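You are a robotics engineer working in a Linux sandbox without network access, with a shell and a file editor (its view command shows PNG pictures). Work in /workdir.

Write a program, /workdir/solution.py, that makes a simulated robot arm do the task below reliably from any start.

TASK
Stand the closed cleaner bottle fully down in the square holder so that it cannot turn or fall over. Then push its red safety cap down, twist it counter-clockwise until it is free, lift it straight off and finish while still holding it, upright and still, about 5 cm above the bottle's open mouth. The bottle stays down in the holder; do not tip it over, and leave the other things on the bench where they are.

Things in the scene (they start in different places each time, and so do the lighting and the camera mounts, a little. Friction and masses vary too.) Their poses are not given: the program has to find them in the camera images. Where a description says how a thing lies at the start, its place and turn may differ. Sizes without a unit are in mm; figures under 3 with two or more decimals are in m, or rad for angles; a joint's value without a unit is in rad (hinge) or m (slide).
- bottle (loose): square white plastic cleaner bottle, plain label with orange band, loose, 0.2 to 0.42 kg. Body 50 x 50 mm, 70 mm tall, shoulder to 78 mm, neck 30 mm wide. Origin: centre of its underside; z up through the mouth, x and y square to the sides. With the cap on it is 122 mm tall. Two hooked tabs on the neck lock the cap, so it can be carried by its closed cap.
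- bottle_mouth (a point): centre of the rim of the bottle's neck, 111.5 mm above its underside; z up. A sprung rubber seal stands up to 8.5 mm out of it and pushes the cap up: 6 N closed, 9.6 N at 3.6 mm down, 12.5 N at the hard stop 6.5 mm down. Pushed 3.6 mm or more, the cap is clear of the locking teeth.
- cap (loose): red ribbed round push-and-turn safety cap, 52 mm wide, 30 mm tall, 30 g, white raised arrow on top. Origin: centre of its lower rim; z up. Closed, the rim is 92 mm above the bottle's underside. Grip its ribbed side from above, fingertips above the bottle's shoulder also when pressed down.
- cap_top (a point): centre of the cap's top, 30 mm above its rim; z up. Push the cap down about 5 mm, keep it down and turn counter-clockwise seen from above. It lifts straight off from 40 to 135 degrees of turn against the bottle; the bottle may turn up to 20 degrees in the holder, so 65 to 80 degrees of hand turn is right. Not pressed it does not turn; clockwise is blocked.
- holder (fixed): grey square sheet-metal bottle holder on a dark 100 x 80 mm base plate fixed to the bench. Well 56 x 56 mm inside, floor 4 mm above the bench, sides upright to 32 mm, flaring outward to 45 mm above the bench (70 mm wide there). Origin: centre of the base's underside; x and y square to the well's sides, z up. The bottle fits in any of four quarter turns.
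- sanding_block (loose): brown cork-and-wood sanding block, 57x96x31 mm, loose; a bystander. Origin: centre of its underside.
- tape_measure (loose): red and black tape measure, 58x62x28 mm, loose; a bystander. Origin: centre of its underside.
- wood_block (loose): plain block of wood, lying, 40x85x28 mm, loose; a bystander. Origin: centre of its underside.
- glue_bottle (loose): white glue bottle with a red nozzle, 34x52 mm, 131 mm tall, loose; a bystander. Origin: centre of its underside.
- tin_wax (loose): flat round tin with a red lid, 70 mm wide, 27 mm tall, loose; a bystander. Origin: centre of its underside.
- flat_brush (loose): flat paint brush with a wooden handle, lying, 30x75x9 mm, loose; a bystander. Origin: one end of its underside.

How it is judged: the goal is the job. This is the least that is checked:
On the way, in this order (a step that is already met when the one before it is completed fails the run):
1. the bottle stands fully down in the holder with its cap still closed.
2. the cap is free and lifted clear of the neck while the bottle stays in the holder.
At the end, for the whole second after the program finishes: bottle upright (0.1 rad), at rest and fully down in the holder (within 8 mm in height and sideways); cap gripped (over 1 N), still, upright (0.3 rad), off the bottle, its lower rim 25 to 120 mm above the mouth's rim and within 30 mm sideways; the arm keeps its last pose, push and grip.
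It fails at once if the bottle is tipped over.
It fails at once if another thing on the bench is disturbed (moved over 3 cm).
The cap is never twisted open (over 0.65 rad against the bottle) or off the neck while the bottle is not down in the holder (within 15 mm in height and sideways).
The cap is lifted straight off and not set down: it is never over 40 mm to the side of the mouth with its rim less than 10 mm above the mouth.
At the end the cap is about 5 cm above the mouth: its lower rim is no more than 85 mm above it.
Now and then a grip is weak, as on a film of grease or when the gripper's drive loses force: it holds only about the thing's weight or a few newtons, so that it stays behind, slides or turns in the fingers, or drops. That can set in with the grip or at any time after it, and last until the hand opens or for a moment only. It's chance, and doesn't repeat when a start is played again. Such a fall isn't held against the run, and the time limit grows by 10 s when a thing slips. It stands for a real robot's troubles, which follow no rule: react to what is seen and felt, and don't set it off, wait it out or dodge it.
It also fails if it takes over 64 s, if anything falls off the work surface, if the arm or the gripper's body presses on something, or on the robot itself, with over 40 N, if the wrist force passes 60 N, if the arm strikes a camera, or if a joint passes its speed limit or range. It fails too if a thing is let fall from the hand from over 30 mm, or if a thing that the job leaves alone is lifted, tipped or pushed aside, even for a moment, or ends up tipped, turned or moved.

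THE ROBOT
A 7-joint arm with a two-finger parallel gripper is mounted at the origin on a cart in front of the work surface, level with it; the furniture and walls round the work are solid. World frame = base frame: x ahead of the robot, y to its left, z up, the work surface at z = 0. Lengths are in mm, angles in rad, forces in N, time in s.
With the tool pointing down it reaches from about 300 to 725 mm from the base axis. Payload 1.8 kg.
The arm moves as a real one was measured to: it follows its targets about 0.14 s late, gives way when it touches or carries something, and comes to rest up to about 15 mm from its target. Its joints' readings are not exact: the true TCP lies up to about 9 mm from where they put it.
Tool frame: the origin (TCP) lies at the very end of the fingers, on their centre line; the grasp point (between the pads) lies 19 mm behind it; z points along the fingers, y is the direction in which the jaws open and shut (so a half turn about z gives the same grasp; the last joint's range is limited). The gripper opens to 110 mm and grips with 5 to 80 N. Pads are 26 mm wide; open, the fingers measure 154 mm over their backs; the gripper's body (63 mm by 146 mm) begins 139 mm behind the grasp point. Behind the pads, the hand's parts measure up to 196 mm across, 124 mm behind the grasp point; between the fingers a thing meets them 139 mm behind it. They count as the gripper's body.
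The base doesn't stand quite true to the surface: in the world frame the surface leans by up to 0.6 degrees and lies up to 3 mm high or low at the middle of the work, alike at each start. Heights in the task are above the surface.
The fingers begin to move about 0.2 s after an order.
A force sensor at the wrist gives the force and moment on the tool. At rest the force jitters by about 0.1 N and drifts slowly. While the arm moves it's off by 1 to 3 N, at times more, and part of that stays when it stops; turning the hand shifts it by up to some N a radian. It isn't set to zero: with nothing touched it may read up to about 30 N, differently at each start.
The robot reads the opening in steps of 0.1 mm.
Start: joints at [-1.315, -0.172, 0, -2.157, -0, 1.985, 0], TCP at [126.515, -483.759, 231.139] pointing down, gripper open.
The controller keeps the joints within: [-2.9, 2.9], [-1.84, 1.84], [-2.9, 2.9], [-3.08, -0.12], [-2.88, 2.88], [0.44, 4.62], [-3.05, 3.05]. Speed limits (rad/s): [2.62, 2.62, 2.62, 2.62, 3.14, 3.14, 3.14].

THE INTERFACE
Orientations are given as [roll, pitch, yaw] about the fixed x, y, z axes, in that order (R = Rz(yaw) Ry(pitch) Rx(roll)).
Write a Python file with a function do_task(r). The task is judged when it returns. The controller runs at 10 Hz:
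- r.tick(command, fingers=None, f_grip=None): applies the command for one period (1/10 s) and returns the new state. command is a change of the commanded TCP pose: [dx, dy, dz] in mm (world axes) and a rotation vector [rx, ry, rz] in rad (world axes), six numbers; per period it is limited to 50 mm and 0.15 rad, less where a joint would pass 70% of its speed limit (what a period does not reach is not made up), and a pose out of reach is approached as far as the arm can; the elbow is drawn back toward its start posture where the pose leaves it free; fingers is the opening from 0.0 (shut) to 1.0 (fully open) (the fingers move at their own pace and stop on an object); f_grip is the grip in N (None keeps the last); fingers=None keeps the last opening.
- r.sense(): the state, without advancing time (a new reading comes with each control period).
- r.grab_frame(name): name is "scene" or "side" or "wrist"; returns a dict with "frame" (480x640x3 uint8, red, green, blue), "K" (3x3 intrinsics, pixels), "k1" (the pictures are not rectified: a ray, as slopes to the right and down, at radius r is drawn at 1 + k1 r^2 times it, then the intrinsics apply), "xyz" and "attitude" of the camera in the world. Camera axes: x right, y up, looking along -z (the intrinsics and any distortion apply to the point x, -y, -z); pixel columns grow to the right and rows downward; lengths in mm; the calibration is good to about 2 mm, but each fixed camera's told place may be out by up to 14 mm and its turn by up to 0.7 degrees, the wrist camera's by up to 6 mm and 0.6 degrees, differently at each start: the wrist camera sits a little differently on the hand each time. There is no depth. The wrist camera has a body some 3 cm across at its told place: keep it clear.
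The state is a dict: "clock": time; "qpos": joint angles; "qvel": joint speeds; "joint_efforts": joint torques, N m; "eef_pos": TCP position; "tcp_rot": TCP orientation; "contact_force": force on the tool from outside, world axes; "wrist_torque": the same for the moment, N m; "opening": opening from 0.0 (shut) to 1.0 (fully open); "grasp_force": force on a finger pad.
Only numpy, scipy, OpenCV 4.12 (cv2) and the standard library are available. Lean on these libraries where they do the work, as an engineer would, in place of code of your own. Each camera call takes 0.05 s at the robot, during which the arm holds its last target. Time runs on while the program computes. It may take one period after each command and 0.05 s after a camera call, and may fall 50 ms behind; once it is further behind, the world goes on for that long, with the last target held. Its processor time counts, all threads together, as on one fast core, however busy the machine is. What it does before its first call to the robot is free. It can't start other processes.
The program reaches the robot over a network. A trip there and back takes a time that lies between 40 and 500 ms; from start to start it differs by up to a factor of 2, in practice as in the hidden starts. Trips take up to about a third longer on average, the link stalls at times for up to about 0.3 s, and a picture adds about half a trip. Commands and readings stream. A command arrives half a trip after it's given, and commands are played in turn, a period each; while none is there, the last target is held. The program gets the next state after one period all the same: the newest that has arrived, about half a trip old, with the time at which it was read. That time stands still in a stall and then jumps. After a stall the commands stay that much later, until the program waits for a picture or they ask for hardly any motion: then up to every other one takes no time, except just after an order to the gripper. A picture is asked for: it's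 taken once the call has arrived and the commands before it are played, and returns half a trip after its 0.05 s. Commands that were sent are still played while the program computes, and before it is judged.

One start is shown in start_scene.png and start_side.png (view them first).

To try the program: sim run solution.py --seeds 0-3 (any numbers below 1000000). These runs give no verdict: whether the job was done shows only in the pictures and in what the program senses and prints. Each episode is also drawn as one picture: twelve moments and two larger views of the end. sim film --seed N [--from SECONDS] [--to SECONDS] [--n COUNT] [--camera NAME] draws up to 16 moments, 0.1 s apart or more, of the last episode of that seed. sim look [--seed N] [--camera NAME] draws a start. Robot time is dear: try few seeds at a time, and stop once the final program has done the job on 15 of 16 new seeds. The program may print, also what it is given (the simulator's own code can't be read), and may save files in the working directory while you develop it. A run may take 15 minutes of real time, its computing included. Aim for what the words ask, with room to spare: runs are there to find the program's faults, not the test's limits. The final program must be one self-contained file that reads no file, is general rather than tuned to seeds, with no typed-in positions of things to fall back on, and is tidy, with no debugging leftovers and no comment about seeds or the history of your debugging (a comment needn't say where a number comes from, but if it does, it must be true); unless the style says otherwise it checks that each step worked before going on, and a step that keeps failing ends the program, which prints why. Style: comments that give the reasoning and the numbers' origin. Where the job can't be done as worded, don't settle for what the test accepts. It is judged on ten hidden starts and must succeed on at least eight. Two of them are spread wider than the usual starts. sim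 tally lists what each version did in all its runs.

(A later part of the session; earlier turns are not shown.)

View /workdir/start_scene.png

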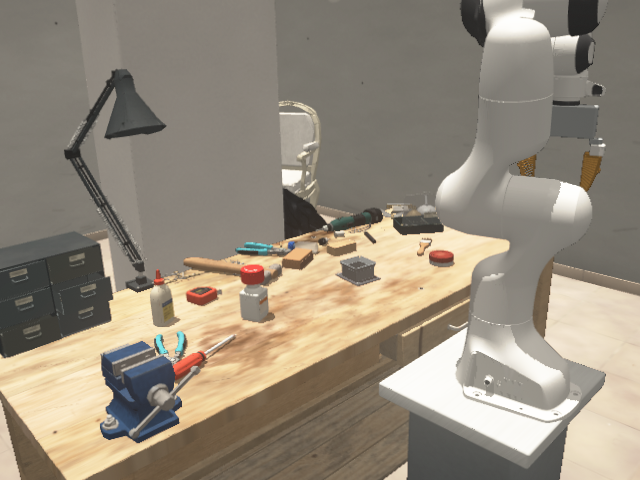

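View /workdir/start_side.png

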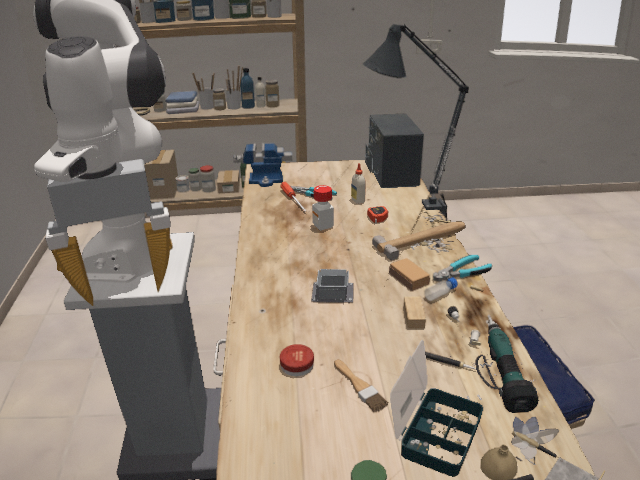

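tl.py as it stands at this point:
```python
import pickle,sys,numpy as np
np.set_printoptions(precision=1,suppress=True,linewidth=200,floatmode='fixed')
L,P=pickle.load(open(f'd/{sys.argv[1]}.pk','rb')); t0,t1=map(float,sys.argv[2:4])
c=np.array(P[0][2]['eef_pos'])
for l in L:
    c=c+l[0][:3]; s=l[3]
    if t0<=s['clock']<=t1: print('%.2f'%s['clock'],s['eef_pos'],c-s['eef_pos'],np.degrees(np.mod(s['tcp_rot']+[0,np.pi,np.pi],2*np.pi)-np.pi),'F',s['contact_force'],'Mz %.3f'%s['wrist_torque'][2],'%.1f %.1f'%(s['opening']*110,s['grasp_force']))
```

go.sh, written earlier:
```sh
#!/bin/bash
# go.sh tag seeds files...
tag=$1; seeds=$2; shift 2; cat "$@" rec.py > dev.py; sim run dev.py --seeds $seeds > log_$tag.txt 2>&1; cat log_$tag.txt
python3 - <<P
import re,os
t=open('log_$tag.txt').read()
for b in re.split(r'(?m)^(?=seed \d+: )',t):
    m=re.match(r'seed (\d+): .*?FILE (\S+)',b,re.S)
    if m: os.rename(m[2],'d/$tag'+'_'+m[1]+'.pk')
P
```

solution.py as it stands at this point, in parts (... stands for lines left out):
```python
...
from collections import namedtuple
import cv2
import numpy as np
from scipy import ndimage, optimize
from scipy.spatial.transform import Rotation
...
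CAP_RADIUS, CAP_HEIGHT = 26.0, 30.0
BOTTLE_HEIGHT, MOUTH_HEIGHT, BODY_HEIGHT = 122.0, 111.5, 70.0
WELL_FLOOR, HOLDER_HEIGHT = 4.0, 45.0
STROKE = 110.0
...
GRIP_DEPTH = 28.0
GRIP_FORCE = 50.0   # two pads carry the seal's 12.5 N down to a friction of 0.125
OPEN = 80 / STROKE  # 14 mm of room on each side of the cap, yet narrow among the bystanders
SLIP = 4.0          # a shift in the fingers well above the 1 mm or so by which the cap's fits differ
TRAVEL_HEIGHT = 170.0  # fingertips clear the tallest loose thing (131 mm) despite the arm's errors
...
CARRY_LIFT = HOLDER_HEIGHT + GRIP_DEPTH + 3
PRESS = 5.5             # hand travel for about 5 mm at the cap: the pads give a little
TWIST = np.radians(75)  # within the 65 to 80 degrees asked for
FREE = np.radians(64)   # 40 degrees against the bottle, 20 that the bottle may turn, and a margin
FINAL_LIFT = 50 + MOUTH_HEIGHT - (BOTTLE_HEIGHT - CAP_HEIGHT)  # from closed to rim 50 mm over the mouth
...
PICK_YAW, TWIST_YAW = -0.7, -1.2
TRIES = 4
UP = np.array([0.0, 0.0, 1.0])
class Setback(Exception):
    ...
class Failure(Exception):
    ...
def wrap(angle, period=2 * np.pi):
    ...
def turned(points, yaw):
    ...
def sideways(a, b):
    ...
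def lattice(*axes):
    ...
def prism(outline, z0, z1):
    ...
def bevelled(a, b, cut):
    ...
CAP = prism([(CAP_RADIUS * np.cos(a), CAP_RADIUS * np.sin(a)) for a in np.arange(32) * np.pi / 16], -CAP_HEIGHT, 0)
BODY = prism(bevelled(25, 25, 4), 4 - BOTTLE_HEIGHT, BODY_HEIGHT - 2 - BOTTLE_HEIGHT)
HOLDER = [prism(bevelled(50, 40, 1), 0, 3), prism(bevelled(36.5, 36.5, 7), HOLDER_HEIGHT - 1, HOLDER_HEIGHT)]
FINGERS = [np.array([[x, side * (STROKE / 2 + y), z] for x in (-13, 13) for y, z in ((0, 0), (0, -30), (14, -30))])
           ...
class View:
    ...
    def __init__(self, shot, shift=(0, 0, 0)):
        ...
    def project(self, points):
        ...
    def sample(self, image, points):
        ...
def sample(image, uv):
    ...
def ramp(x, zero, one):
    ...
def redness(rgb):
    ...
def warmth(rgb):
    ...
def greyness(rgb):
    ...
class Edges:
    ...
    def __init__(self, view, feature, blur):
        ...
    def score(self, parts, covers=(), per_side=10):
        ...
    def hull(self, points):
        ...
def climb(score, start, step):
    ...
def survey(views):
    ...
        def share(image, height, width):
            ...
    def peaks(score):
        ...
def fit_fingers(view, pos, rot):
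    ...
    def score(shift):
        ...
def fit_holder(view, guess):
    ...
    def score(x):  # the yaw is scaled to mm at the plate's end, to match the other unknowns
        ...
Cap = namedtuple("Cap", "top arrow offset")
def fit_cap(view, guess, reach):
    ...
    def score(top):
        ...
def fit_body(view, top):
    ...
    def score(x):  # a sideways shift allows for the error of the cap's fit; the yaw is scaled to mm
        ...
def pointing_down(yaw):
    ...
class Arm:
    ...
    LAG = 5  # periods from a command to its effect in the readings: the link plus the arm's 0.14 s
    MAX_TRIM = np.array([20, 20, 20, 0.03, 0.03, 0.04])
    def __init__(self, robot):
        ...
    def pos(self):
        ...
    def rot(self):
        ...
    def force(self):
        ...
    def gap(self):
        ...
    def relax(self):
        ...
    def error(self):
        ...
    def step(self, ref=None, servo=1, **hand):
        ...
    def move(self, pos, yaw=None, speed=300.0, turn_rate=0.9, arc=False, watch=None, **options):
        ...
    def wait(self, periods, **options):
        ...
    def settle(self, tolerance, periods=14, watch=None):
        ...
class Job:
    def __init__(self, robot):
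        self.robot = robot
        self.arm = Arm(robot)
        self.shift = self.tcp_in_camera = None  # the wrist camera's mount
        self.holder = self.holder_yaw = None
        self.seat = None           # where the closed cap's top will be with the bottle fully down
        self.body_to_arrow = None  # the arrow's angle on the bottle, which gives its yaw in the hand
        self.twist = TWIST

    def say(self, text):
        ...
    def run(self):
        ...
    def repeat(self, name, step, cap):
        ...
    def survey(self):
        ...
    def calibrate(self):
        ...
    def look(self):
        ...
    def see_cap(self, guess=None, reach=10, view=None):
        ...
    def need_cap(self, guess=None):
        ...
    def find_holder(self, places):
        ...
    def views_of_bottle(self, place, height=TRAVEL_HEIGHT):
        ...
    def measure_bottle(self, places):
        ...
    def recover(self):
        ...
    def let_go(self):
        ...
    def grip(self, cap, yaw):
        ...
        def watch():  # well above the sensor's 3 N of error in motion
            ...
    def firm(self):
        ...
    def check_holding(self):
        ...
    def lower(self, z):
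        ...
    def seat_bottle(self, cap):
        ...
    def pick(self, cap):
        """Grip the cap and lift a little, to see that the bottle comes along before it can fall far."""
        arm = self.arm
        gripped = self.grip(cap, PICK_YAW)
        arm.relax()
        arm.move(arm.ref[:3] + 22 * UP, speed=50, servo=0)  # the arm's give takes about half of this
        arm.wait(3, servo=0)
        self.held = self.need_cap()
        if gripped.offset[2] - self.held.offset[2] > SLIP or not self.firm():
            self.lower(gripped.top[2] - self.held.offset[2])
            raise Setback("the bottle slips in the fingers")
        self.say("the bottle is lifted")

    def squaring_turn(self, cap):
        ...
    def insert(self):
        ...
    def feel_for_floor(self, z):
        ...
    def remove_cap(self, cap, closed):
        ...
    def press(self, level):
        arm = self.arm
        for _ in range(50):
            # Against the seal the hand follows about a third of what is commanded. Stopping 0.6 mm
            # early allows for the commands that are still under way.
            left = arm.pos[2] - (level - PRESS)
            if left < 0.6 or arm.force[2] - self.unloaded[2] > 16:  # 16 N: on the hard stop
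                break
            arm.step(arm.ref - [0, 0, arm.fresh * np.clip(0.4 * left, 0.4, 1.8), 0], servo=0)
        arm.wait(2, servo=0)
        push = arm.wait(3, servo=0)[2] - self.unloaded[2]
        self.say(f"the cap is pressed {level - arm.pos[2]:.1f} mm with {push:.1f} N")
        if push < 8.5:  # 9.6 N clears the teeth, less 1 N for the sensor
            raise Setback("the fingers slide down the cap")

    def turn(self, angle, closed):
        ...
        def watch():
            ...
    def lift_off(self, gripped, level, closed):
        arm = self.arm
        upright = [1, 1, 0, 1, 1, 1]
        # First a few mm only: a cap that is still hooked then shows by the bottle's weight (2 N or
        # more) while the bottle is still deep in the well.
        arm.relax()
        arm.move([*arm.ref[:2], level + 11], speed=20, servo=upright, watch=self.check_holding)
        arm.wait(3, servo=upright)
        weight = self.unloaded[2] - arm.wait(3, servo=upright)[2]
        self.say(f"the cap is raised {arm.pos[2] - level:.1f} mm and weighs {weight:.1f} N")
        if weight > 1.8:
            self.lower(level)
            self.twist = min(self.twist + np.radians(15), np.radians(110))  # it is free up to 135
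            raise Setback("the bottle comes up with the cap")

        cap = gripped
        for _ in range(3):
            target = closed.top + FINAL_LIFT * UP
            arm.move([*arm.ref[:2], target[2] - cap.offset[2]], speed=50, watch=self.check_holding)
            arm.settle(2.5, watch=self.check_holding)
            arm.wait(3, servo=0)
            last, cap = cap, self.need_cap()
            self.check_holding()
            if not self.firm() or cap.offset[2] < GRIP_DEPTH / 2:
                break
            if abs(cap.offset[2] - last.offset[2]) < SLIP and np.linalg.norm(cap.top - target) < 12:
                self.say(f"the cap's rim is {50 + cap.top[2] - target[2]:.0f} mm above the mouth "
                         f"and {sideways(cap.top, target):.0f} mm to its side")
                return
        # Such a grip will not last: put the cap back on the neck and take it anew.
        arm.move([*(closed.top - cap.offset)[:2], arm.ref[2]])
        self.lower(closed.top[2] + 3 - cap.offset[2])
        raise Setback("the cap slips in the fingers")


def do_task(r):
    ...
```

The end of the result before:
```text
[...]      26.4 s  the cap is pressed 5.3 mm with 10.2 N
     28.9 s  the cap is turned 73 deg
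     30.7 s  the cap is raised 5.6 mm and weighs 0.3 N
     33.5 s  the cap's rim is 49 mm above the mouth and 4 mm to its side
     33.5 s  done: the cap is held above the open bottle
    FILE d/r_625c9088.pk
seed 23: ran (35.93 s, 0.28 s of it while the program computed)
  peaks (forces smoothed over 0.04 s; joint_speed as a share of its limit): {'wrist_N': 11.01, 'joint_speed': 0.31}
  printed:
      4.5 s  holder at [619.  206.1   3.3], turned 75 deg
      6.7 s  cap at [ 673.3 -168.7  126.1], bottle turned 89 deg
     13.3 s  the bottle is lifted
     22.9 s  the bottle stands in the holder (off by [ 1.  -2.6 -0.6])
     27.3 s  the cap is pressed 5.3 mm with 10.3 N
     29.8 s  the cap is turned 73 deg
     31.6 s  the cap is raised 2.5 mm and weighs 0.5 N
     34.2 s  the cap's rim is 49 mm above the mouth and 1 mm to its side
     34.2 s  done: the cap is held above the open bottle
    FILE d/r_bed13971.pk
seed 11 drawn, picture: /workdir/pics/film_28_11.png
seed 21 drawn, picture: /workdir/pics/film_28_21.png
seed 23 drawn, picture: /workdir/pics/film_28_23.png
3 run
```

```bash
cd /workdir; python3 tl.py b_11 26 31; echo; python3 tl.py b_23 17.5 23.5; echo;  python3 tl.py b_21 29 34
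```

View /workdir/pics/film_28_21.png

```text
26.09 [481.2 168.2  94.0] [ -2.4   0.3 -18.2] [ 0.2 -0.6  4.3] F [-5.8  0.8  8.3] Mz -0.030 47.5 50.0
26.19 [481.2 168.2  94.0] [ -2.4   0.3 -18.1] [ 0.2 -0.6  4.6] F [-5.8  0.5  8.2] Mz -0.033 47.5 50.0
26.28 [481.2 168.2  94.0] [ -2.4   0.3 -18.1] [ 0.2 -0.6  4.6] F [-5.9  0.2  8.2] Mz -0.049 47.5 50.0
26.38 [481.2 168.2  94.0] [ -2.4   0.3 -18.1] [ 0.2 -0.6  4.7] F [-5.9  0.0  8.0] Mz -0.038 47.5 50.0
26.76 [481.2 168.2  94.0] [-0.0 -0.0  0.6] [ 0.2 -0.6  4.7] F [-5.7  0.2  8.1] Mz -0.042 47.5 50.0
26.86 [481.2 168.2  94.0] [-0.0  0.0  2.1] [ 0.2 -0.6  4.7] F [-5.9  0.4  8.1] Mz -0.031 47.5 50.0
26.96 [481.3 168.1  94.9] [-0.1  0.1  3.4] [ 0.2 -0.6  4.7] F [-5.7  1.4  5.7] Mz -0.030 47.5 50.0
27.06 [481.5 168.1  97.6] [-0.3  0.2  3.3] [ 0.1 -0.3  4.6] F [-5.3  0.9  4.2] Mz 0.007 47.5 50.0
27.16 [481.6 168.0  99.5] [-0.5  0.3  4.2] [ 0.1 -0.1  4.6] F [-4.8  1.5  2.7] Mz 0.004 47.5 50.0
27.26 [481.5 167.9 100.5] [-0.5  0.4  5.8] [0.0 0.1 4.6] F [-4.4  1.7  1.5] Mz 0.012 47.5 50.0
27.36 [481.5 167.9 101.2] [-0.5  0.5  7.3] [0.0 0.1 4.6] F [-4.6  1.7  0.6] Mz 0.011 47.5 50.0
27.46 [481.3 167.9 101.4] [-0.3  0.6  8.6] [-0.0  0.2  4.6] F [-3.5  2.3 -2.6] Mz 0.041 47.5 50.0
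27.55 [481.3 167.9 101.5] [-0.3  0.7  9.1] [-0.0  0.2  4.6] F [-3.3  2.3 -3.1] Mz 0.030 47.5 50.0
27.66 [481.3 167.9 101.7] [-0.3  0.7  8.9] [-0.0  0.2  4.6] F [-3.5  2.1 -3.4] Mz 0.036 47.5 50.0
27.75 [481.3 167.9 102.0] [-0.3  0.8  8.6] [-0.0  0.3  4.6] F [-3.6  2.1 -3.0] Mz 0.035 47.5 50.0
27.85 [481.3 167.9 102.2] [-0.3  0.8  8.5] [-0.0  0.3  4.6] F [-3.5  2.1 -3.4] Mz 0.040 47.5 50.0
27.96 [481.3 167.9 102.2] [-0.3  0.9  8.4] [-0.0  0.3  4.6] F [-3.6  2.2 -3.2] Mz 0.038 47.5 50.0
28.06 [481.3 167.9 102.2] [-0.3  0.9  8.4] [-0.0  0.3  4.6] F [-3.4  2.0 -3.3] Mz 0.036 47.5 50.0
28.15 [481.3 167.9 102.2] [-0.4  1.0  8.4] [-0.0  0.3  4.6] F [-3.8  2.0 -3.4] Mz 0.041 47.5 50.0
28.26 [481.3 167.9 102.2] [-0.4  1.1  9.4] [-0.0  0.3  4.6] F [-3.4  2.1 -3.1] Mz 0.044 47.5 50.0
28.36 [481.3 167.9 102.2] [-0.4  1.1 15.0] [-0.0  0.3  4.6] F [-3.6  1.9 -3.1] Mz 0.033 47.5 50.0
28.46 [481.3 167.9 102.2] [-0.4  1.2 19.3] [-0.0  0.3  4.6] F [-3.6  2.2 -3.5] Mz 0.030 47.5 50.0
28.55 [481.5 167.9 102.8] [-0.6  1.2 24.0] [-0.0  0.3  4.6] F [-4.1  2.2 -3.7] Mz 0.037 47.5 50.0
28.66 [481.8 168.0 105.6] [-1.0  1.1 27.4] [-0.0  0.3  4.6] F [-3.8  2.2 -4.2] Mz 0.042 47.5 50.0
28.76 [482.1 168.1 110.0] [-1.5  1.0 29.6] [-0.0  0.3  4.6] F [-4.1  2.2 -3.7] Mz 0.042 47.5 50.0
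28.86 [482.5 168.2 115.9] [-2.0  0.9 30.5] [-0.0  0.3  4.6] F [-3.2  1.7 -2.9] Mz 0.043 47.5 50.0
28.95 [483.2 168.5 122.3] [-3.0  0.7 30.8] [-0.0  0.1  4.6] F [-1.8  2.4 -3.7] Mz 0.035 47.5 50.0
29.06 [483.9 168.7 130.4] [-4.1  0.3 28.8] [ 0.0 -0.1  4.6] F [-3.4  3.1 -3.1] Mz 0.046 47.5 50.0
29.16 [484.0 168.8 137.8] [-4.8  0.1 26.8] [ 0.0 -0.2  4.7] F [-3.1  3.5 -3.6] Mz 0.038 47.5 50.0
29.25 [483.7 168.8 144.1] [-5.0  0.0 24.7] [ 0.0 -0.2  4.7] F [-2.8  2.2 -2.8] Mz 0.041 47.5 50.0
29.36 [483.2 168.7 150.9] [-4.8  0.1 20.7] [ 0.0 -0.2  4.7] F [-2.8  2.8 -3.4] Mz 0.038 47.5 50.0
29.45 [482.7 168.6 155.7] [-4.5  0.1 16.9] [ 0.0 -0.2  4.7] F [-2.8  2.7 -3.3] Mz 0.037 47.5 50.0
29.56 [482.3 168.5 160.1] [-4.3  0.2 12.4] [ 0.0 -0.2  4.7] F [-3.3  2.4 -2.4] Mz 0.036 47.5 50.0
29.66 [482.1 168.4 162.6] [-4.2  0.2  9.9] [ 0.0 -0.2  4.7] F [-3.3  2.6 -3.0] Mz 0.042 47.5 50.0
29.76 [482.0 168.4 163.5] [-4.1  0.2  9.0] [-0.0 -0.2  4.7] F [-3.4  2.5 -3.0] Mz 0.039 47.5 50.0
29.86 [481.7 168.3 163.5] [-4.0  0.3 10.9] [-0.0 -0.1  4.7] F [-3.0  2.6 -2.8] Mz 0.037 47.5 50.0
29.96 [481.5 168.2 163.4] [-3.8  0.4 12.3] [-0.0 -0.1  4.7] F [-3.3  2.7 -2.8] Mz 0.035 47.5 50.0
30.06 [481.2 168.1 163.5] [-3.5  0.5 13.1] [-0.0 -0.0  4.7] F [-3.3  2.3 -3.1] Mz 0.036 47.5 50.0
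30.16 [481.1 168.1 164.2] [-3.3  0.5 13.1] [-0.1  0.0  4.7] F [-3.4  2.4 -3.2] Mz 0.038 47.5 50.0
30.26 [481.3 168.2 165.3] [-3.5  0.5 12.8] [-0.1  0.0  4.7] F [-3.3  2.6 -3.1] Mz 0.033 47.5 50.0
30.35 [481.5 168.3 166.3] [-3.7  0.4 12.5] [-0.1  0.0  4.7] F [-3.6  2.1 -3.0] Mz 0.043 47.5 50.0
30.46 [481.6 168.3 167.2] [-4.0  0.3 11.9] [-0.1  0.0  4.7] F [-3.4  2.4 -2.7] Mz 0.037 47.5 50.0
30.55 [481.7 168.3 167.9] [-4.1  0.3 11.5] [-0.1  0.0  4.7] F [-3.1  2.6 -3.0] Mz 0.035 47.5 50.0
30.66 [481.7 168.3 168.5] [-4.2  0.4 11.0] [-0.0 -0.0  4.7] F [-3.4  2.3 -2.7] Mz 0.036 47.5 50.0
30.76 [481.6 168.2 168.9] [-4.1  0.4 10.6] [-0.0 -0.0  4.7] F [-3.4  2.3 -3.0] Mz 0.036 47.5 50.0
30.86 [481.5 168.2 169.1] [-4.0  0.5 10.4] [-0.0 -0.0  4.7] F [-3.6  2.5 -2.9] Mz 0.040 47.5 50.0

17.50 [621.8 206.8 171.1] [ 0.0 -3.4 17.9] [  0.2  -0.0 -55.0] F [-6.5  3.9 -4.4] Mz 0.240 49.0 50.0
17.60 [622.0 206.8 171.7] [-0.5 -3.6 17.7] [  0.2  -0.1 -55.0] F [-6.0  4.0 -4.0] Mz 0.237 49.0 50.0
17.70 [622.2 206.6 172.2] [-1.2 -3.5 17.3] [  0.2  -0.2 -55.0] F [-6.5  4.3 -4.1] Mz 0.245 49.0 50.0
18.06 [622.7 205.8 173.3] [-2.2 -2.7 16.4] [  0.3  -0.3 -55.1] F [-6.8  4.3 -4.1] Mz 0.241 49.0 50.0
18.16 [622.7 205.8 173.3] [-2.9 -2.5 13.2] [  0.3  -0.3 -55.1] F [-6.5  4.4 -4.1] Mz 0.238 49.0 50.0
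18.26 [622.7 205.7 173.3] [-3.5 -2.3  6.4] [  0.3  -0.4 -55.2] F [-6.6  4.1 -4.4] Mz 0.244 49.0 50.0
18.36 [622.8 205.5 173.3] [-4.1 -2.1 -0.4] [  0.3  -0.4 -55.3] F [-6.6  4.3 -4.4] Mz 0.239 49.0 50.0
18.46 [622.4 205.3 172.7] [-4.2 -1.8 -3.0] [  0.2  -0.4 -55.4] F [-6.7  4.6 -3.6] Mz 0.239 49.0 50.0
18.56 [620.3 204.5 170.1] [-2.6 -0.9 -0.3] [ -0.1  -0.4 -55.5] F [-5.8  4.0 -4.2] Mz 0.238 49.0 50.0
18.66 [618.1 203.6 165.9] [-0.2  0.4  3.8] [ -0.4  -0.4 -55.5] F [-6.3  4.1 -4.3] Mz 0.236 49.0 50.0
18.76 [616.4 202.9 162.6] [2.1 1.6 7.1] [ -0.5  -0.3 -55.5] F [-6.4  4.1 -4.5] Mz 0.226 49.0 50.0
18.86 [615.7 202.5 161.2] [3.5 2.6 8.5] [ -0.6  -0.3 -55.5] F [-6.2  3.9 -4.4] Mz 0.233 49.0 50.0
18.96 [616.1 202.5 161.2] [3.7 3.1 6.4] [ -0.6  -0.4 -55.5] F [-6.5  4.3 -3.7] Mz 0.233 49.0 50.0
19.06 [616.9 202.7 161.4] [3.3 3.5 4.6] [ -0.4  -0.4 -55.5] F [-6.4  4.5 -4.2] Mz 0.240 49.0 50.0
19.16 [617.7 202.9 161.4] [2.7 3.8 3.4] [ -0.3  -0.5 -55.5] F [-6.4  3.7 -3.6] Mz 0.239 49.0 50.0
19.26 [618.3 203.0 160.8] [2.2 4.1 3.2] [ -0.2  -0.6 -55.5] F [-5.7  4.2 -3.7] Mz 0.228 49.0 50.0
19.36 [618.6 203.1 159.5] [1.9 4.5 3.5] [ -0.2  -0.6 -55.5] F [-6.5  4.3 -4.1] Mz 0.241 49.0 50.0
19.46 [618.8 203.1 158.1] [1.8 4.9 4.1] [ -0.2  -0.6 -55.5] F [-6.2  4.1 -4.4] Mz 0.238 49.0 50.0
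19.56 [619.0 203.1 156.8] [1.7 5.3 4.9] [ -0.2  -0.6 -55.5] F [-6.3  4.3 -4.2] Mz 0.232 49.0 50.0
19.66 [619.3 203.2 155.8] [1.4 5.7 5.8] [ -0.2  -0.6 -55.5] F [-6.2  3.9 -3.9] Mz 0.237 49.0 50.0
19.76 [619.5 203.2 155.0] [1.1 6.1 2.4] [ -0.2  -0.6 -55.5] F [-6.2  4.1 -4.3] Mz 0.234 49.0 50.0
19.86 [619.6 203.5 154.5] [ 1.0  5.9 -1.1] [ -0.2  -0.6 -55.5] F [-6.6  3.9 -4.1] Mz 0.240 49.0 50.0
19.96 [619.8 203.9 153.4] [ 0.8  5.4 -4.0] [ -0.1  -0.5 -55.5] F [-6.3  4.2 -3.3] Mz 0.243 49.0 50.0
20.06 [619.9 204.4 150.7] [ 0.7  4.9 -5.3] [ -0.0  -0.4 -55.6] F [-7.6  4.3 -4.6] Mz 0.229 49.0 50.0
20.16 [619.9 204.5 146.7] [ 0.7  4.8 -5.3] [ -0.0  -0.4 -55.7] F [-7.1  4.5 -4.0] Mz 0.237 49.0 50.0
20.26 [619.8 204.5 142.0] [ 0.9  4.8 -4.6] [ -0.0  -0.3 -55.8] F [-7.0  4.6 -4.6] Mz 0.231 49.0 50.0
20.36 [619.7 204.4 137.3] [ 0.9  5.0 -4.0] [ -0.0  -0.2 -55.8] F [-6.1  3.1 -4.1] Mz 0.229 49.0 50.0
20.46 [619.7 204.3 133.0] [ 0.9  5.0 -3.6] [ -0.1  -0.2 -55.9] F [-5.6  4.3 -3.9] Mz 0.232 49.0 50.0
20.56 [619.8 204.4 129.0] [ 0.9  4.9 -3.6] [ -0.1  -0.1 -55.9] F [-6.0  4.1 -3.9] Mz 0.244 49.0 50.0
20.66 [619.8 204.5 125.1] [ 0.8  4.9 -3.7] [ -0.0  -0.1 -55.9] F [-6.5  4.1 -3.8] Mz 0.230 49.0 50.0
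20.76 [619.9 204.6 121.3] [ 0.8  4.7 -1.5] [ -0.0  -0.1 -56.0] F [-6.2  4.9 -3.7] Mz 0.232 49.0 50.0
20.86 [619.8 204.6 117.4] [0.8 4.7 0.7] [ -0.0  -0.1 -56.0] F [-6.6  4.0 -3.8] Mz 0.232 49.0 50.0
20.96 [619.6 204.5 114.0] [1.0 4.8 2.6] [ -0.0  -0.0 -56.0] F [-6.1  4.2 -3.7] Mz 0.227 49.0 50.0
21.06 [619.5 204.5 111.6] [1.1 4.8 3.4] [ -0.1  -0.0 -56.0] F [-6.1  4.2 -4.2] Mz 0.237 49.0 50.0
21.16 [619.5 204.5 110.1] [1.1 4.8 3.3] [ -0.0  -0.0 -56.0] F [-6.5  4.1 -4.2] Mz 0.238 49.0 50.0
21.26 [619.6 204.6 108.9] [1.0 4.8 2.8] [ -0.0  -0.0 -56.0] F [-6.6  3.7 -4.3] Mz 0.237 49.0 50.0
21.36 [619.6 204.6 107.8] [1.0 4.7 2.4] [ -0.0  -0.0 -56.0] F [-6.4  3.6 -3.8] Mz 0.234 49.0 50.0
21.46 [619.6 204.6 106.4] [1.0 4.7 2.2] [  0.0  -0.0 -56.0] F [-6.1  4.2 -3.5] Mz 0.232 49.0 50.0
21.56 [619.5 204.6 104.8] [1.1 4.8 2.2] [  0.0  -0.0 -56.1] F [-6.6  4.1 -4.3] Mz 0.234 49.0 50.0
21.66 [619.5 204.5 103.2] [1.1 4.8 2.2] [  0.0  -0.0 -56.1] F [-6.2  3.6 -4.2] Mz 0.236 49.0 50.0
21.76 [619.6 204.5 101.7] [1.0 4.8 2.0] [  0.0  -0.0 -56.1] F [-6.9  3.4  0.8] Mz 0.237 49.0 50.0
21.86 [620.0 204.4 101.8] [0.6 4.9 0.4] [  0.1  -0.0 -56.1] F [-6.8  3.9 -1.5] Mz 0.239 49.0 50.0
21.96 [620.0 204.4 101.8] [ 0.6  4.9 -1.2] [  0.1  -0.0 -56.1] F [-6.9  3.7 -1.0] Mz 0.244 49.0 50.0
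22.06 [620.0 204.4 101.7] [ 0.6  4.9 -2.7] [  0.1  -0.0 -56.1] F [-7.2  3.7  0.1] Mz 0.242 49.0 50.0
22.16 [620.1 204.3 101.7] [ 0.6  5.0 -4.3] [  0.1  -0.0 -56.1] F [-7.3  3.6  1.2] Mz 0.243 49.0 50.0
22.26 [620.1 204.3 101.6] [ 0.5  5.0 -4.2] [  0.1  -0.1 -56.1] F [-7.5  3.5  1.7] Mz 0.243 49.0 50.0
22.36 [620.2 204.3 101.6] [ 0.5  5.0 -4.2] [  0.1  -0.1 -56.1] F [-7.6  3.8  2.7] Mz 0.243 49.0 50.0
22.46 [620.2 204.3 101.6] [-0.0  0.0  0.0] [  0.1  -0.1 -56.1] F [-7.9  3.5  2.5] Mz 0.247 49.0 50.0
22.56 [620.2 204.3 101.6] [-0.0  0.0  0.0] [  0.1  -0.1 -56.1] F [-8.1  3.7  2.5] Mz 0.253 49.0 50.0
22.66 [620.3 203.7 101.5] [-0.1  0.6  0.0] [  0.1  -0.1 -56.2] F [-7.9  4.5  1.7] Mz 0.250 49.0 50.0
22.76 [620.3 203.2 101.5] [-0.2  1.1  0.1] [  0.1  -0.1 -56.2] F [-7.0  4.3 -1.0] Mz 0.236 60.5 0.0
22.86 [620.4 202.6 101.2] [-0.3  1.7  0.4] [  0.0  -0.2 -56.2] F [-6.4  4.3 -0.9] Mz 0.237 77.6 0.0
23.22 [620.5 202.0 100.9] [-0.4  2.1  0.6] [ -0.0  -0.2 -56.3] F [-6.2  4.3 -0.8] Mz 0.241 80.0 0.0
23.32 [620.5 202.0 100.9] [-0.6  2.3  0.5] [ -0.0  -0.2 -56.3] F [-6.2  4.5 -0.6] Mz 0.236 80.0 0.0
23.42 [620.8 201.2 100.9] [-1.0  3.2  0.4] [ -0.0  -0.3 -57.3] F [-6.5  4.1  0.3] Mz 0.244 80.0 0.0

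29.32 [688.6 185.3  96.4] [-0.0  0.1  0.6] [ 0.4 -0.5  4.5] F [-4.6  2.5 10.0] Mz -0.064 48.5 50.0
29.42 [688.6 185.3  96.4] [-0.0  0.1  2.1] [ 0.4 -0.5  4.5] F [-4.8  2.8  9.9] Mz -0.071 48.5 50.0
29.52 [689.2 185.1  98.0] [-0.6  0.3  2.6] [ 0.3 -0.5  4.5] F [-5.1  3.1  7.5] Mz -0.067 48.5 50.0
29.62 [689.7 184.9 101.4] [-1.3  0.6  1.9] [ 0.1 -0.4  4.6] F [-4.5  3.1  5.5] Mz -0.062 48.5 50.0
29.73 [689.5 184.8 103.4] [-1.4  0.9  2.6] [-0.1 -0.3  4.6] F [-3.6  3.3  3.0] Mz -0.052 48.5 50.0
29.82 [689.2 184.4 103.4] [-1.3  1.4  5.1] [-0.3 -0.3  4.7] F [-3.1  3.3  1.0] Mz -0.032 48.5 50.0
29.92 [689.2 184.4 103.5] [-1.2  1.6  7.2] [-0.4 -0.3  4.7] F [-2.8  3.5  0.2] Mz -0.033 48.5 50.0
30.02 [688.7 183.6 103.6] [-0.8  2.6  8.6] [-0.5 -0.2  4.6] F [-3.2  3.1 -0.8] Mz -0.038 48.5 50.0
30.12 [688.0 182.5 104.0] [-0.0  4.0  8.7] [-0.5  0.0  4.5] F [-3.1  2.6 -1.2] Mz -0.029 48.5 50.0
30.22 [688.2 182.2 105.2] [-0.0  5.0  7.6] [-0.5  0.1  4.3] F [-3.1  3.1 -1.0] Mz -0.035 48.5 50.0
30.32 [688.3 182.2 106.4] [-0.1  5.6  6.3] [-0.5  0.1  4.2] F [-3.0  2.6 -1.0] Mz -0.030 48.5 50.0
30.43 [688.5 182.7 107.2] [-0.2  5.6  5.5] [-0.4  0.1  4.1] F [-2.9  3.0 -0.3] Mz -0.026 48.5 50.0
30.52 [688.5 183.4 107.4] [-0.3  5.2  5.3] [-0.3  0.1  4.0] F [-3.2  2.5 -0.5] Mz -0.030 48.5 50.0
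30.62 [688.3 183.9 107.3] [-0.1  4.8  5.4] [-0.3  0.1  4.0] F [-3.4  2.7 -0.7] Mz -0.020 48.5 50.0
30.72 [688.2 184.2 107.3] [0.1 4.7 5.4] [-0.3  0.1  4.0] F [-2.9  2.7 -0.7] Mz -0.027 48.5 50.0
30.82 [688.2 184.2 107.3] [0.1 4.9 6.4] [-0.3  0.1  3.9] F [-2.9  2.5 -0.7] Mz -0.031 48.5 50.0
30.93 [688.3 184.2 107.3] [ 0.2  5.1 11.1] [-0.2  0.1  3.9] F [-3.0  2.5 -0.6] Mz -0.025 48.5 50.0
31.02 [688.4 184.4 107.5] [ 0.1  5.0 15.2] [-0.2  0.1  3.9] F [-3.1  2.2 -1.2] Mz -0.029 48.5 50.0
31.12 [688.8 185.0 108.4] [-0.3  4.6 19.6] [-0.1  0.1  3.9] F [-3.3  2.9 -0.6] Mz -0.023 48.5 50.0
31.22 [688.9 185.2 110.7] [-0.6  4.4 23.5] [-0.1  0.1  4.0] F [-3.7  2.1 -1.5] Mz -0.030 48.5 50.0
31.32 [689.5 185.2 114.1] [-1.2  4.4 26.8] [-0.1  0.2  4.0] F [-3.5  2.1 -0.9] Mz -0.032 48.5 50.0
31.43 [690.3 185.2 118.9] [-2.2  4.4 28.8] [-0.1  0.2  4.1] F [-3.3  2.5 -0.5] Mz -0.025 48.5 50.0
31.52 [691.3 185.8 124.3] [-3.6  3.9 30.1] [-0.1  0.1  4.2] F [-3.2  2.4 -0.7] Mz -0.030 48.5 50.0
31.62 [691.8 186.2 131.0] [-4.7  3.4 29.5] [0.0 0.1 4.2] F [-3.4  3.1 -1.1] Mz -0.031 48.5 50.0
31.72 [691.7 185.5 137.9] [-5.2  3.8 28.0] [0.0 0.0 4.2] F [-3.1  3.3  0.0] Mz -0.026 48.5 50.0
31.82 [691.4 185.0 145.4] [-5.3  4.3 24.7] [0.0 0.0 4.2] F [-2.2  2.2  0.3] Mz -0.027 48.5 50.0
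31.92 [690.9 185.0 151.3] [-5.2  4.6 21.6] [ 0.0 -0.0  4.3] F [-3.4  2.3 -0.1] Mz -0.036 48.5 50.0
32.02 [690.4 185.4 157.5] [-5.0  4.2 16.4] [ 0.0 -0.1  4.3] F [-3.9  2.4 -0.2] Mz -0.035 48.5 50.0
32.12 [690.0 185.6 161.8] [-4.8  3.9 12.1] [ 0.0 -0.1  4.3] F [-3.3  2.9 -0.6] Mz -0.030 48.5 50.0
32.22 [689.7 185.8 164.1] [-4.7  3.6  9.8] [ 0.0 -0.1  4.4] F [-3.6  2.4 -0.7] Mz -0.032 48.5 50.0
32.32 [689.6 185.9 165.0] [-4.7  3.5  8.9] [ 0.0 -0.1  4.4] F [-3.5  2.2 -0.4] Mz -0.034 48.5 50.0
32.42 [689.5 185.8 164.9] [-4.8  3.5 11.1] [ 0.0 -0.1  4.4] F [-3.3  2.2 -0.5] Mz -0.038 48.5 50.0
32.52 [689.5 185.8 164.9] [-4.9  3.4 12.6] [ 0.0 -0.1  4.4] F [-3.4  2.4 -0.5] Mz -0.030 48.5 50.0
32.62 [689.2 185.7 165.1] [-4.7  3.4 13.4] [-0.0 -0.0  4.4] F [-3.2  2.4 -1.2] Mz -0.030 48.5 50.0
32.73 [688.9 185.7 165.8] [-4.5  3.5 13.4] [-0.0  0.0  4.4] F [-3.4  2.0 -0.5] Mz -0.031 48.5 50.0
32.83 [688.8 185.6 166.9] [-4.4  3.5 13.2] [-0.0  0.1  4.4] F [-3.2  2.2 -0.4] Mz -0.031 48.5 50.0
32.92 [688.9 185.6 168.2] [-4.5  3.4 12.6] [-0.0  0.0  4.4] F [-3.4  2.2 -0.7] Mz -0.037 48.5 50.0
33.02 [688.9 185.7 169.2] [-4.6  3.3 12.1] [-0.0  0.0  4.4] F [-2.8  2.2 -0.3] Mz -0.027 48.5 50.0
33.12 [688.9 185.8 170.1] [-4.7  3.2 11.4] [-0.0 -0.0  4.4] F [-3.4  2.7 -0.7] Mz -0.028 48.5 50.0
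33.23 [688.9 185.8 170.8] [-4.7  3.1 10.9] [-0.0 -0.0  4.4] F [-3.3  2.5 -0.6] Mz -0.032 48.5 50.0
33.33 [688.9 185.8 171.2] [-4.7  3.0 10.5] [-0.0 -0.0  4.4] F [-3.4  2.8 -0.9] Mz -0.033 48.5 50.0
33.42 [688.9 185.9 171.4] [-4.7  3.0 10.3] [-0.0 -0.0  4.4] F [-3.3  2.6 -0.7] Mz -0.045 48.5 50.0
33.52 [688.8 185.8 171.5] [-4.7  3.0 10.3] [-0.0 -0.0  4.4] F [-3.3  2.8 -0.8] Mz -0.035 48.5 50.0
```

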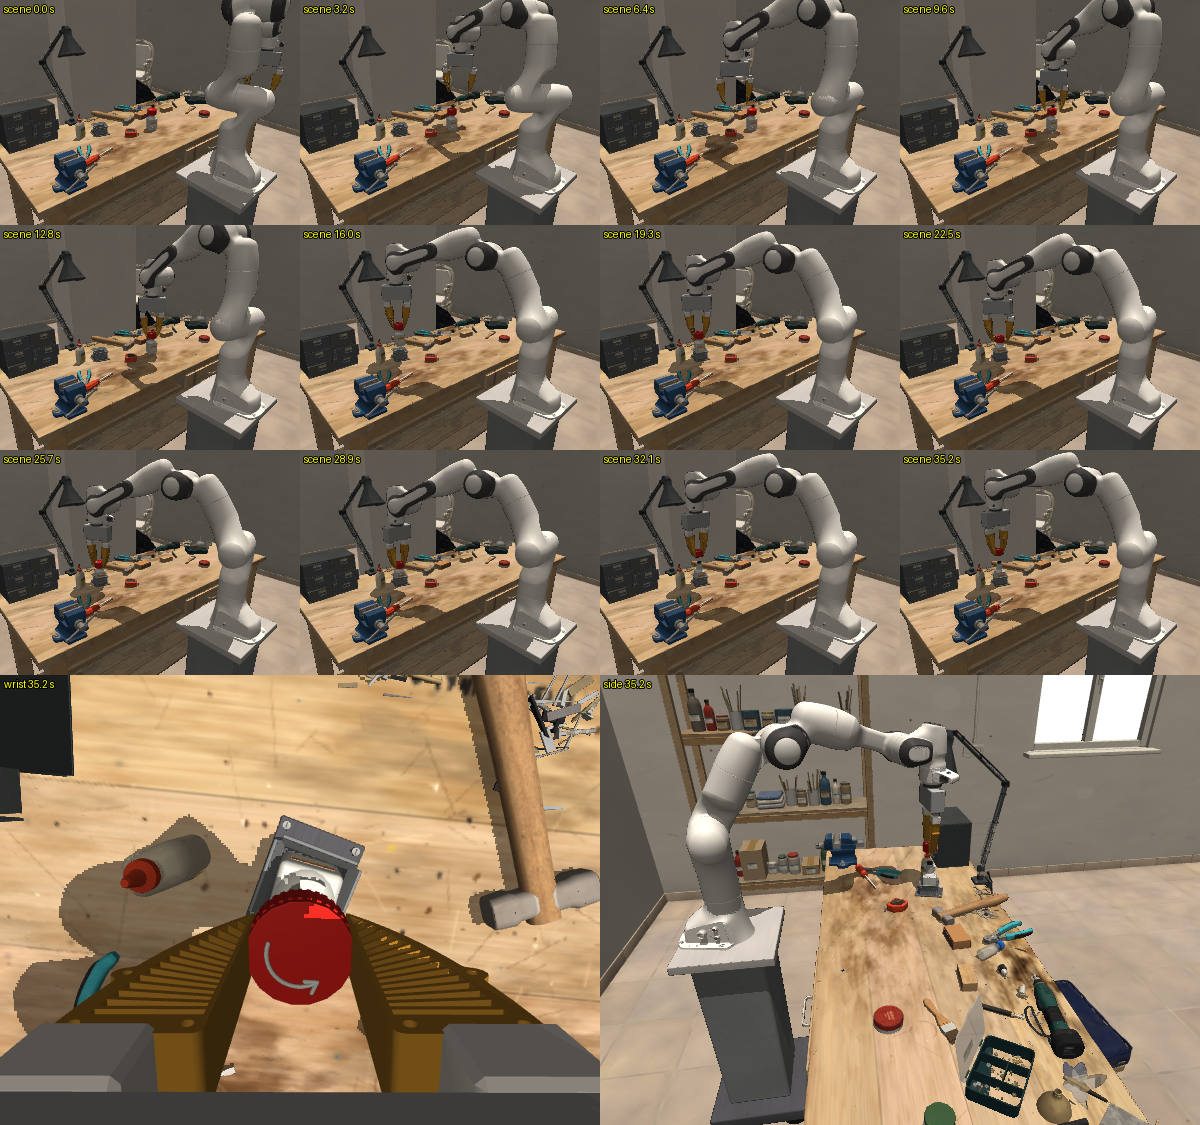

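```bash
cd /workdir; python3 - <<'E'
s=open('solution.py').read()
s=s.replace('''        upright = [1, 1, 0, 1, 1, 1]
''','')
s=s.replace('''        arm.move([*arm.ref[:2], level + 11], speed=20, servo=upright, watch=self.check_holding)
        arm.wait(3, servo=upright)
        weight = self.unloaded[2] - arm.wait(3, servo=upright)[2]
''','''        arm.move([*arm.ref[:2], level + 10], speed=20, watch=self.check_holding)
        arm.settle(3.5, periods=8, watch=self.check_holding)
        reading = arm.wait(3, servo=0)[2]
        weight = self.unloaded[2] - reading
''')
s=s.replace('''            arm.wait(3, servo=0)
            last, cap = cap, self.need_cap()
''','''            arm.wait(3, servo=0)  # with the trim frozen the arm comes to a full stop
            if reading - arm.wait(3, servo=0)[2] > 1.8:
                raise Failure("the bottle seems to hang from the cap")
            last, cap = cap, self.need_cap()
''')
s=s.replace("        self.twist = TWIST\n","        self.held = None           # the cap as last seen in the fingers\n        self.unloaded = None       # the force reading with the fingers round the cap, touching nothing\n        self.twist = TWIST\n")
open('solution.py','w').write(s)
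E
./go.sh c 30-37 solution.py | grep -v -e FILE -e drawn
```

```text
seed 30: ran (38.68 s, 0.36 s of it while the program computed)
  peaks (forces smoothed over 0.04 s; joint_speed as a share of its limit): {'wrist_N': 11.09, 'joint_speed': 0.38}
  printed:
      4.2 s  holder at [449.7 217.2   4.2], turned 4 deg
      7.0 s  cap at [ 529.2 -242.3  127.6], bottle turned 80 deg
     13.1 s  the bottle is lifted
     23.6 s  the bottle stands in the holder (off by [-1.1 -3.2 -1.7])
     29.8 s  the cap is pressed 5.6 mm with 10.3 N
     32.3 s  the cap is turned 73 deg
     34.6 s  the cap is raised 8.4 mm and weighs 1.2 N
     36.9 s  the cap's rim is 50 mm above the mouth and 1 mm to its side
     36.9 s  done: the cap is held above the open bottle
seed 31: ran (31.84 s, 0.07 s of it while the program computed)
  peaks (forces smoothed over 0.04 s; joint_speed as a share of its limit): {'wrist_N': 10.61, 'joint_speed': 0.36}
  printed:
      2.5 s  holder at [ 463.4 -181.8    3.1], turned 89 deg
      4.0 s  cap at [572.4 -50.8 125.2], bottle turned 80 deg
     10.4 s  the bottle is lifted
     18.7 s  the bottle stands in the holder (off by [ 2.4 -0.5 -0. ])
     23.5 s  the cap is pressed 5.2 mm with 10.1 N
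     26.0 s  the cap is turned 73 deg
     28.1 s  the cap is raised 8.4 mm and weighs 0.2 N
     30.3 s  the cap's rim is 51 mm above the mouth and 1 mm to its side
     30.3 s  done: the cap is held above the open bottle
seed 32: ran (30.69 s, 0.23 s of it while the program computed)
  peaks (forces smoothed over 0.04 s; joint_speed as a share of its limit): {'wrist_N': 11.35, 'joint_speed': 0.32}
  printed:
      2.9 s  holder at [ 511.  -113.9    3.4], turned 82 deg
      4.4 s  cap at [583.8  34.6 126. ], bottle turned 11 deg
      9.6 s  the bottle is lifted
     17.9 s  the bottle stands in the holder (off by [ 1.2 -0.7  0.2])
     21.9 s  the cap is pressed 5.4 mm with 10.4 N
     24.4 s  the cap is turned 73 deg
     26.7 s  the cap is raised 8.0 mm and weighs 0.7 N
     29.0 s  the cap's rim is 51 mm above the mouth and 2 mm to its side
     29.0 s  done: the cap is held above the open bottle
seed 33: ran (36.01 s, 0.35 s of it while the program computed)
  peaks (forces smoothed over 0.04 s; joint_speed as a share of its limit): {'wrist_N': 10.8, 'joint_speed': 0.32}
  printed:
      3.2 s  holder at [ 586.1 -201.3    5.2], turned 80 deg
      6.0 s  cap at [457.2 243.7 125.4], bottle turned 17 deg
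     12.7 s  the bottle is lifted
     22.6 s  the bottle stands in the holder (off by [-2.5  1.4  0.2])
     27.1 s  the cap is pressed 5.4 mm with 10.6 N
     29.6 s  the cap is turned 73 deg
     32.0 s  the cap is raised 7.4 mm and weighs 0.0 N
     34.3 s  the cap's rim is 51 mm above the mouth and 2 mm to its side
     34.3 s  done: the cap is held above the open bottle
seed 34: ran (35.56 s, 0.2 s of it while the program computed)
  peaks (forces smoothed over 0.04 s; joint_speed as a share of its limit): {'wrist_N': 11.17, 'joint_speed': 0.36}
  printed:
      4.2 s  holder at [363.5 240.4   2.9], turned 6 deg
      6.4 s  cap at [ 497.4 -158.4  126.2], bottle turned 5 deg
     11.6 s  the bottle is lifted
     21.7 s  the bottle stands in the holder (off by [ 1.7 -1.5 -0.4])
     26.8 s  the cap is pressed 5.4 mm with 10.9 N
     29.3 s  the cap is turned 73 deg
     31.6 s  the cap is raised 8.0 mm and weighs 0.4 N
     33.9 s  the cap's rim is 52 mm above the mouth and 1 mm to its side
     33.9 s  done: the cap is held above the open bottle
seed 35: ran (33.42 s, 0.17 s of it while the program computed)
  peaks (forces smoothed over 0.04 s; joint_speed as a share of its limit): {'wrist_N': 10.79, 'joint_speed': 0.33}
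  printed:
      2.4 s  holder at [ 397.5 -268.1    4.3], turned 18 deg
      4.9 s  cap at [447.7 139.5 126.1], bottle turned 24 deg
     11.3 s  the bottle is lifted
     20.4 s  the bottle stands in the holder (off by [ 1.9 -0.6 -0.3])
     24.9 s  the cap is pressed 5.3 mm with 10.4 N
     27.4 s  the cap is turned 73 deg
     29.6 s  the cap is raised 8.7 mm and weighs 0.4 N
     31.8 s  the cap's rim is 51 mm above the mouth and 1 mm to its side
     31.8 s  done: the cap is held above the open bottle
seed 36: ran (35.14 s, 0.2 s of it while the program computed)
  peaks (forces smoothed over 0.04 s; joint_speed as a share of its limit): {'wrist_N': 10.87, 'joint_speed': 0.32}
  printed:
      3.8 s  holder at [485.8 159.2   2.9], turned 87 deg
      6.2 s  cap at [ 667.6 -206.7  126.5], bottle turned 8 deg
     12.6 s  the bottle is lifted
     22.1 s  the bottle stands in the holder (off by [ 0.6  1.6 -0.5])
     26.3 s  the cap is pressed 5.5 mm with 10.6 N
     28.8 s  the cap is turned 73 deg
     31.1 s  the cap is raised 7.8 mm and weighs 0.4 N
     33.5 s  the cap's rim is 51 mm above the mouth and 0 mm to its side
     33.5 s  done: the cap is held above the open bottle
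seed 37: ran (33.56 s, 0.17 s of it while the program computed)
  peaks (forces smoothed over 0.04 s; joint_speed as a share of its limit): {'wrist_N': 10.76, 'joint_speed': 0.46}
  printed:
      3.2 s  holder at [ 592.1 -115.8    4.7], turned 8 deg
      5.0 s  cap at [502.2  28.  126.6], bottle turned 56 deg
     11.4 s  the bottle is lifted
     19.7 s  the bottle stands in the holder (off by [-1.4  3.3 -0. ])
     24.9 s  the cap is pressed 5.3 mm with 10.4 N
     27.4 s  the cap is turned 73 deg
     29.6 s  the cap is raised 8.2 mm and weighs 0.0 N
     31.9 s  the cap's rim is 51 mm above the mouth and 1 mm to its side
     31.9 s  done: the cap is held above the open bottle
8 run
```

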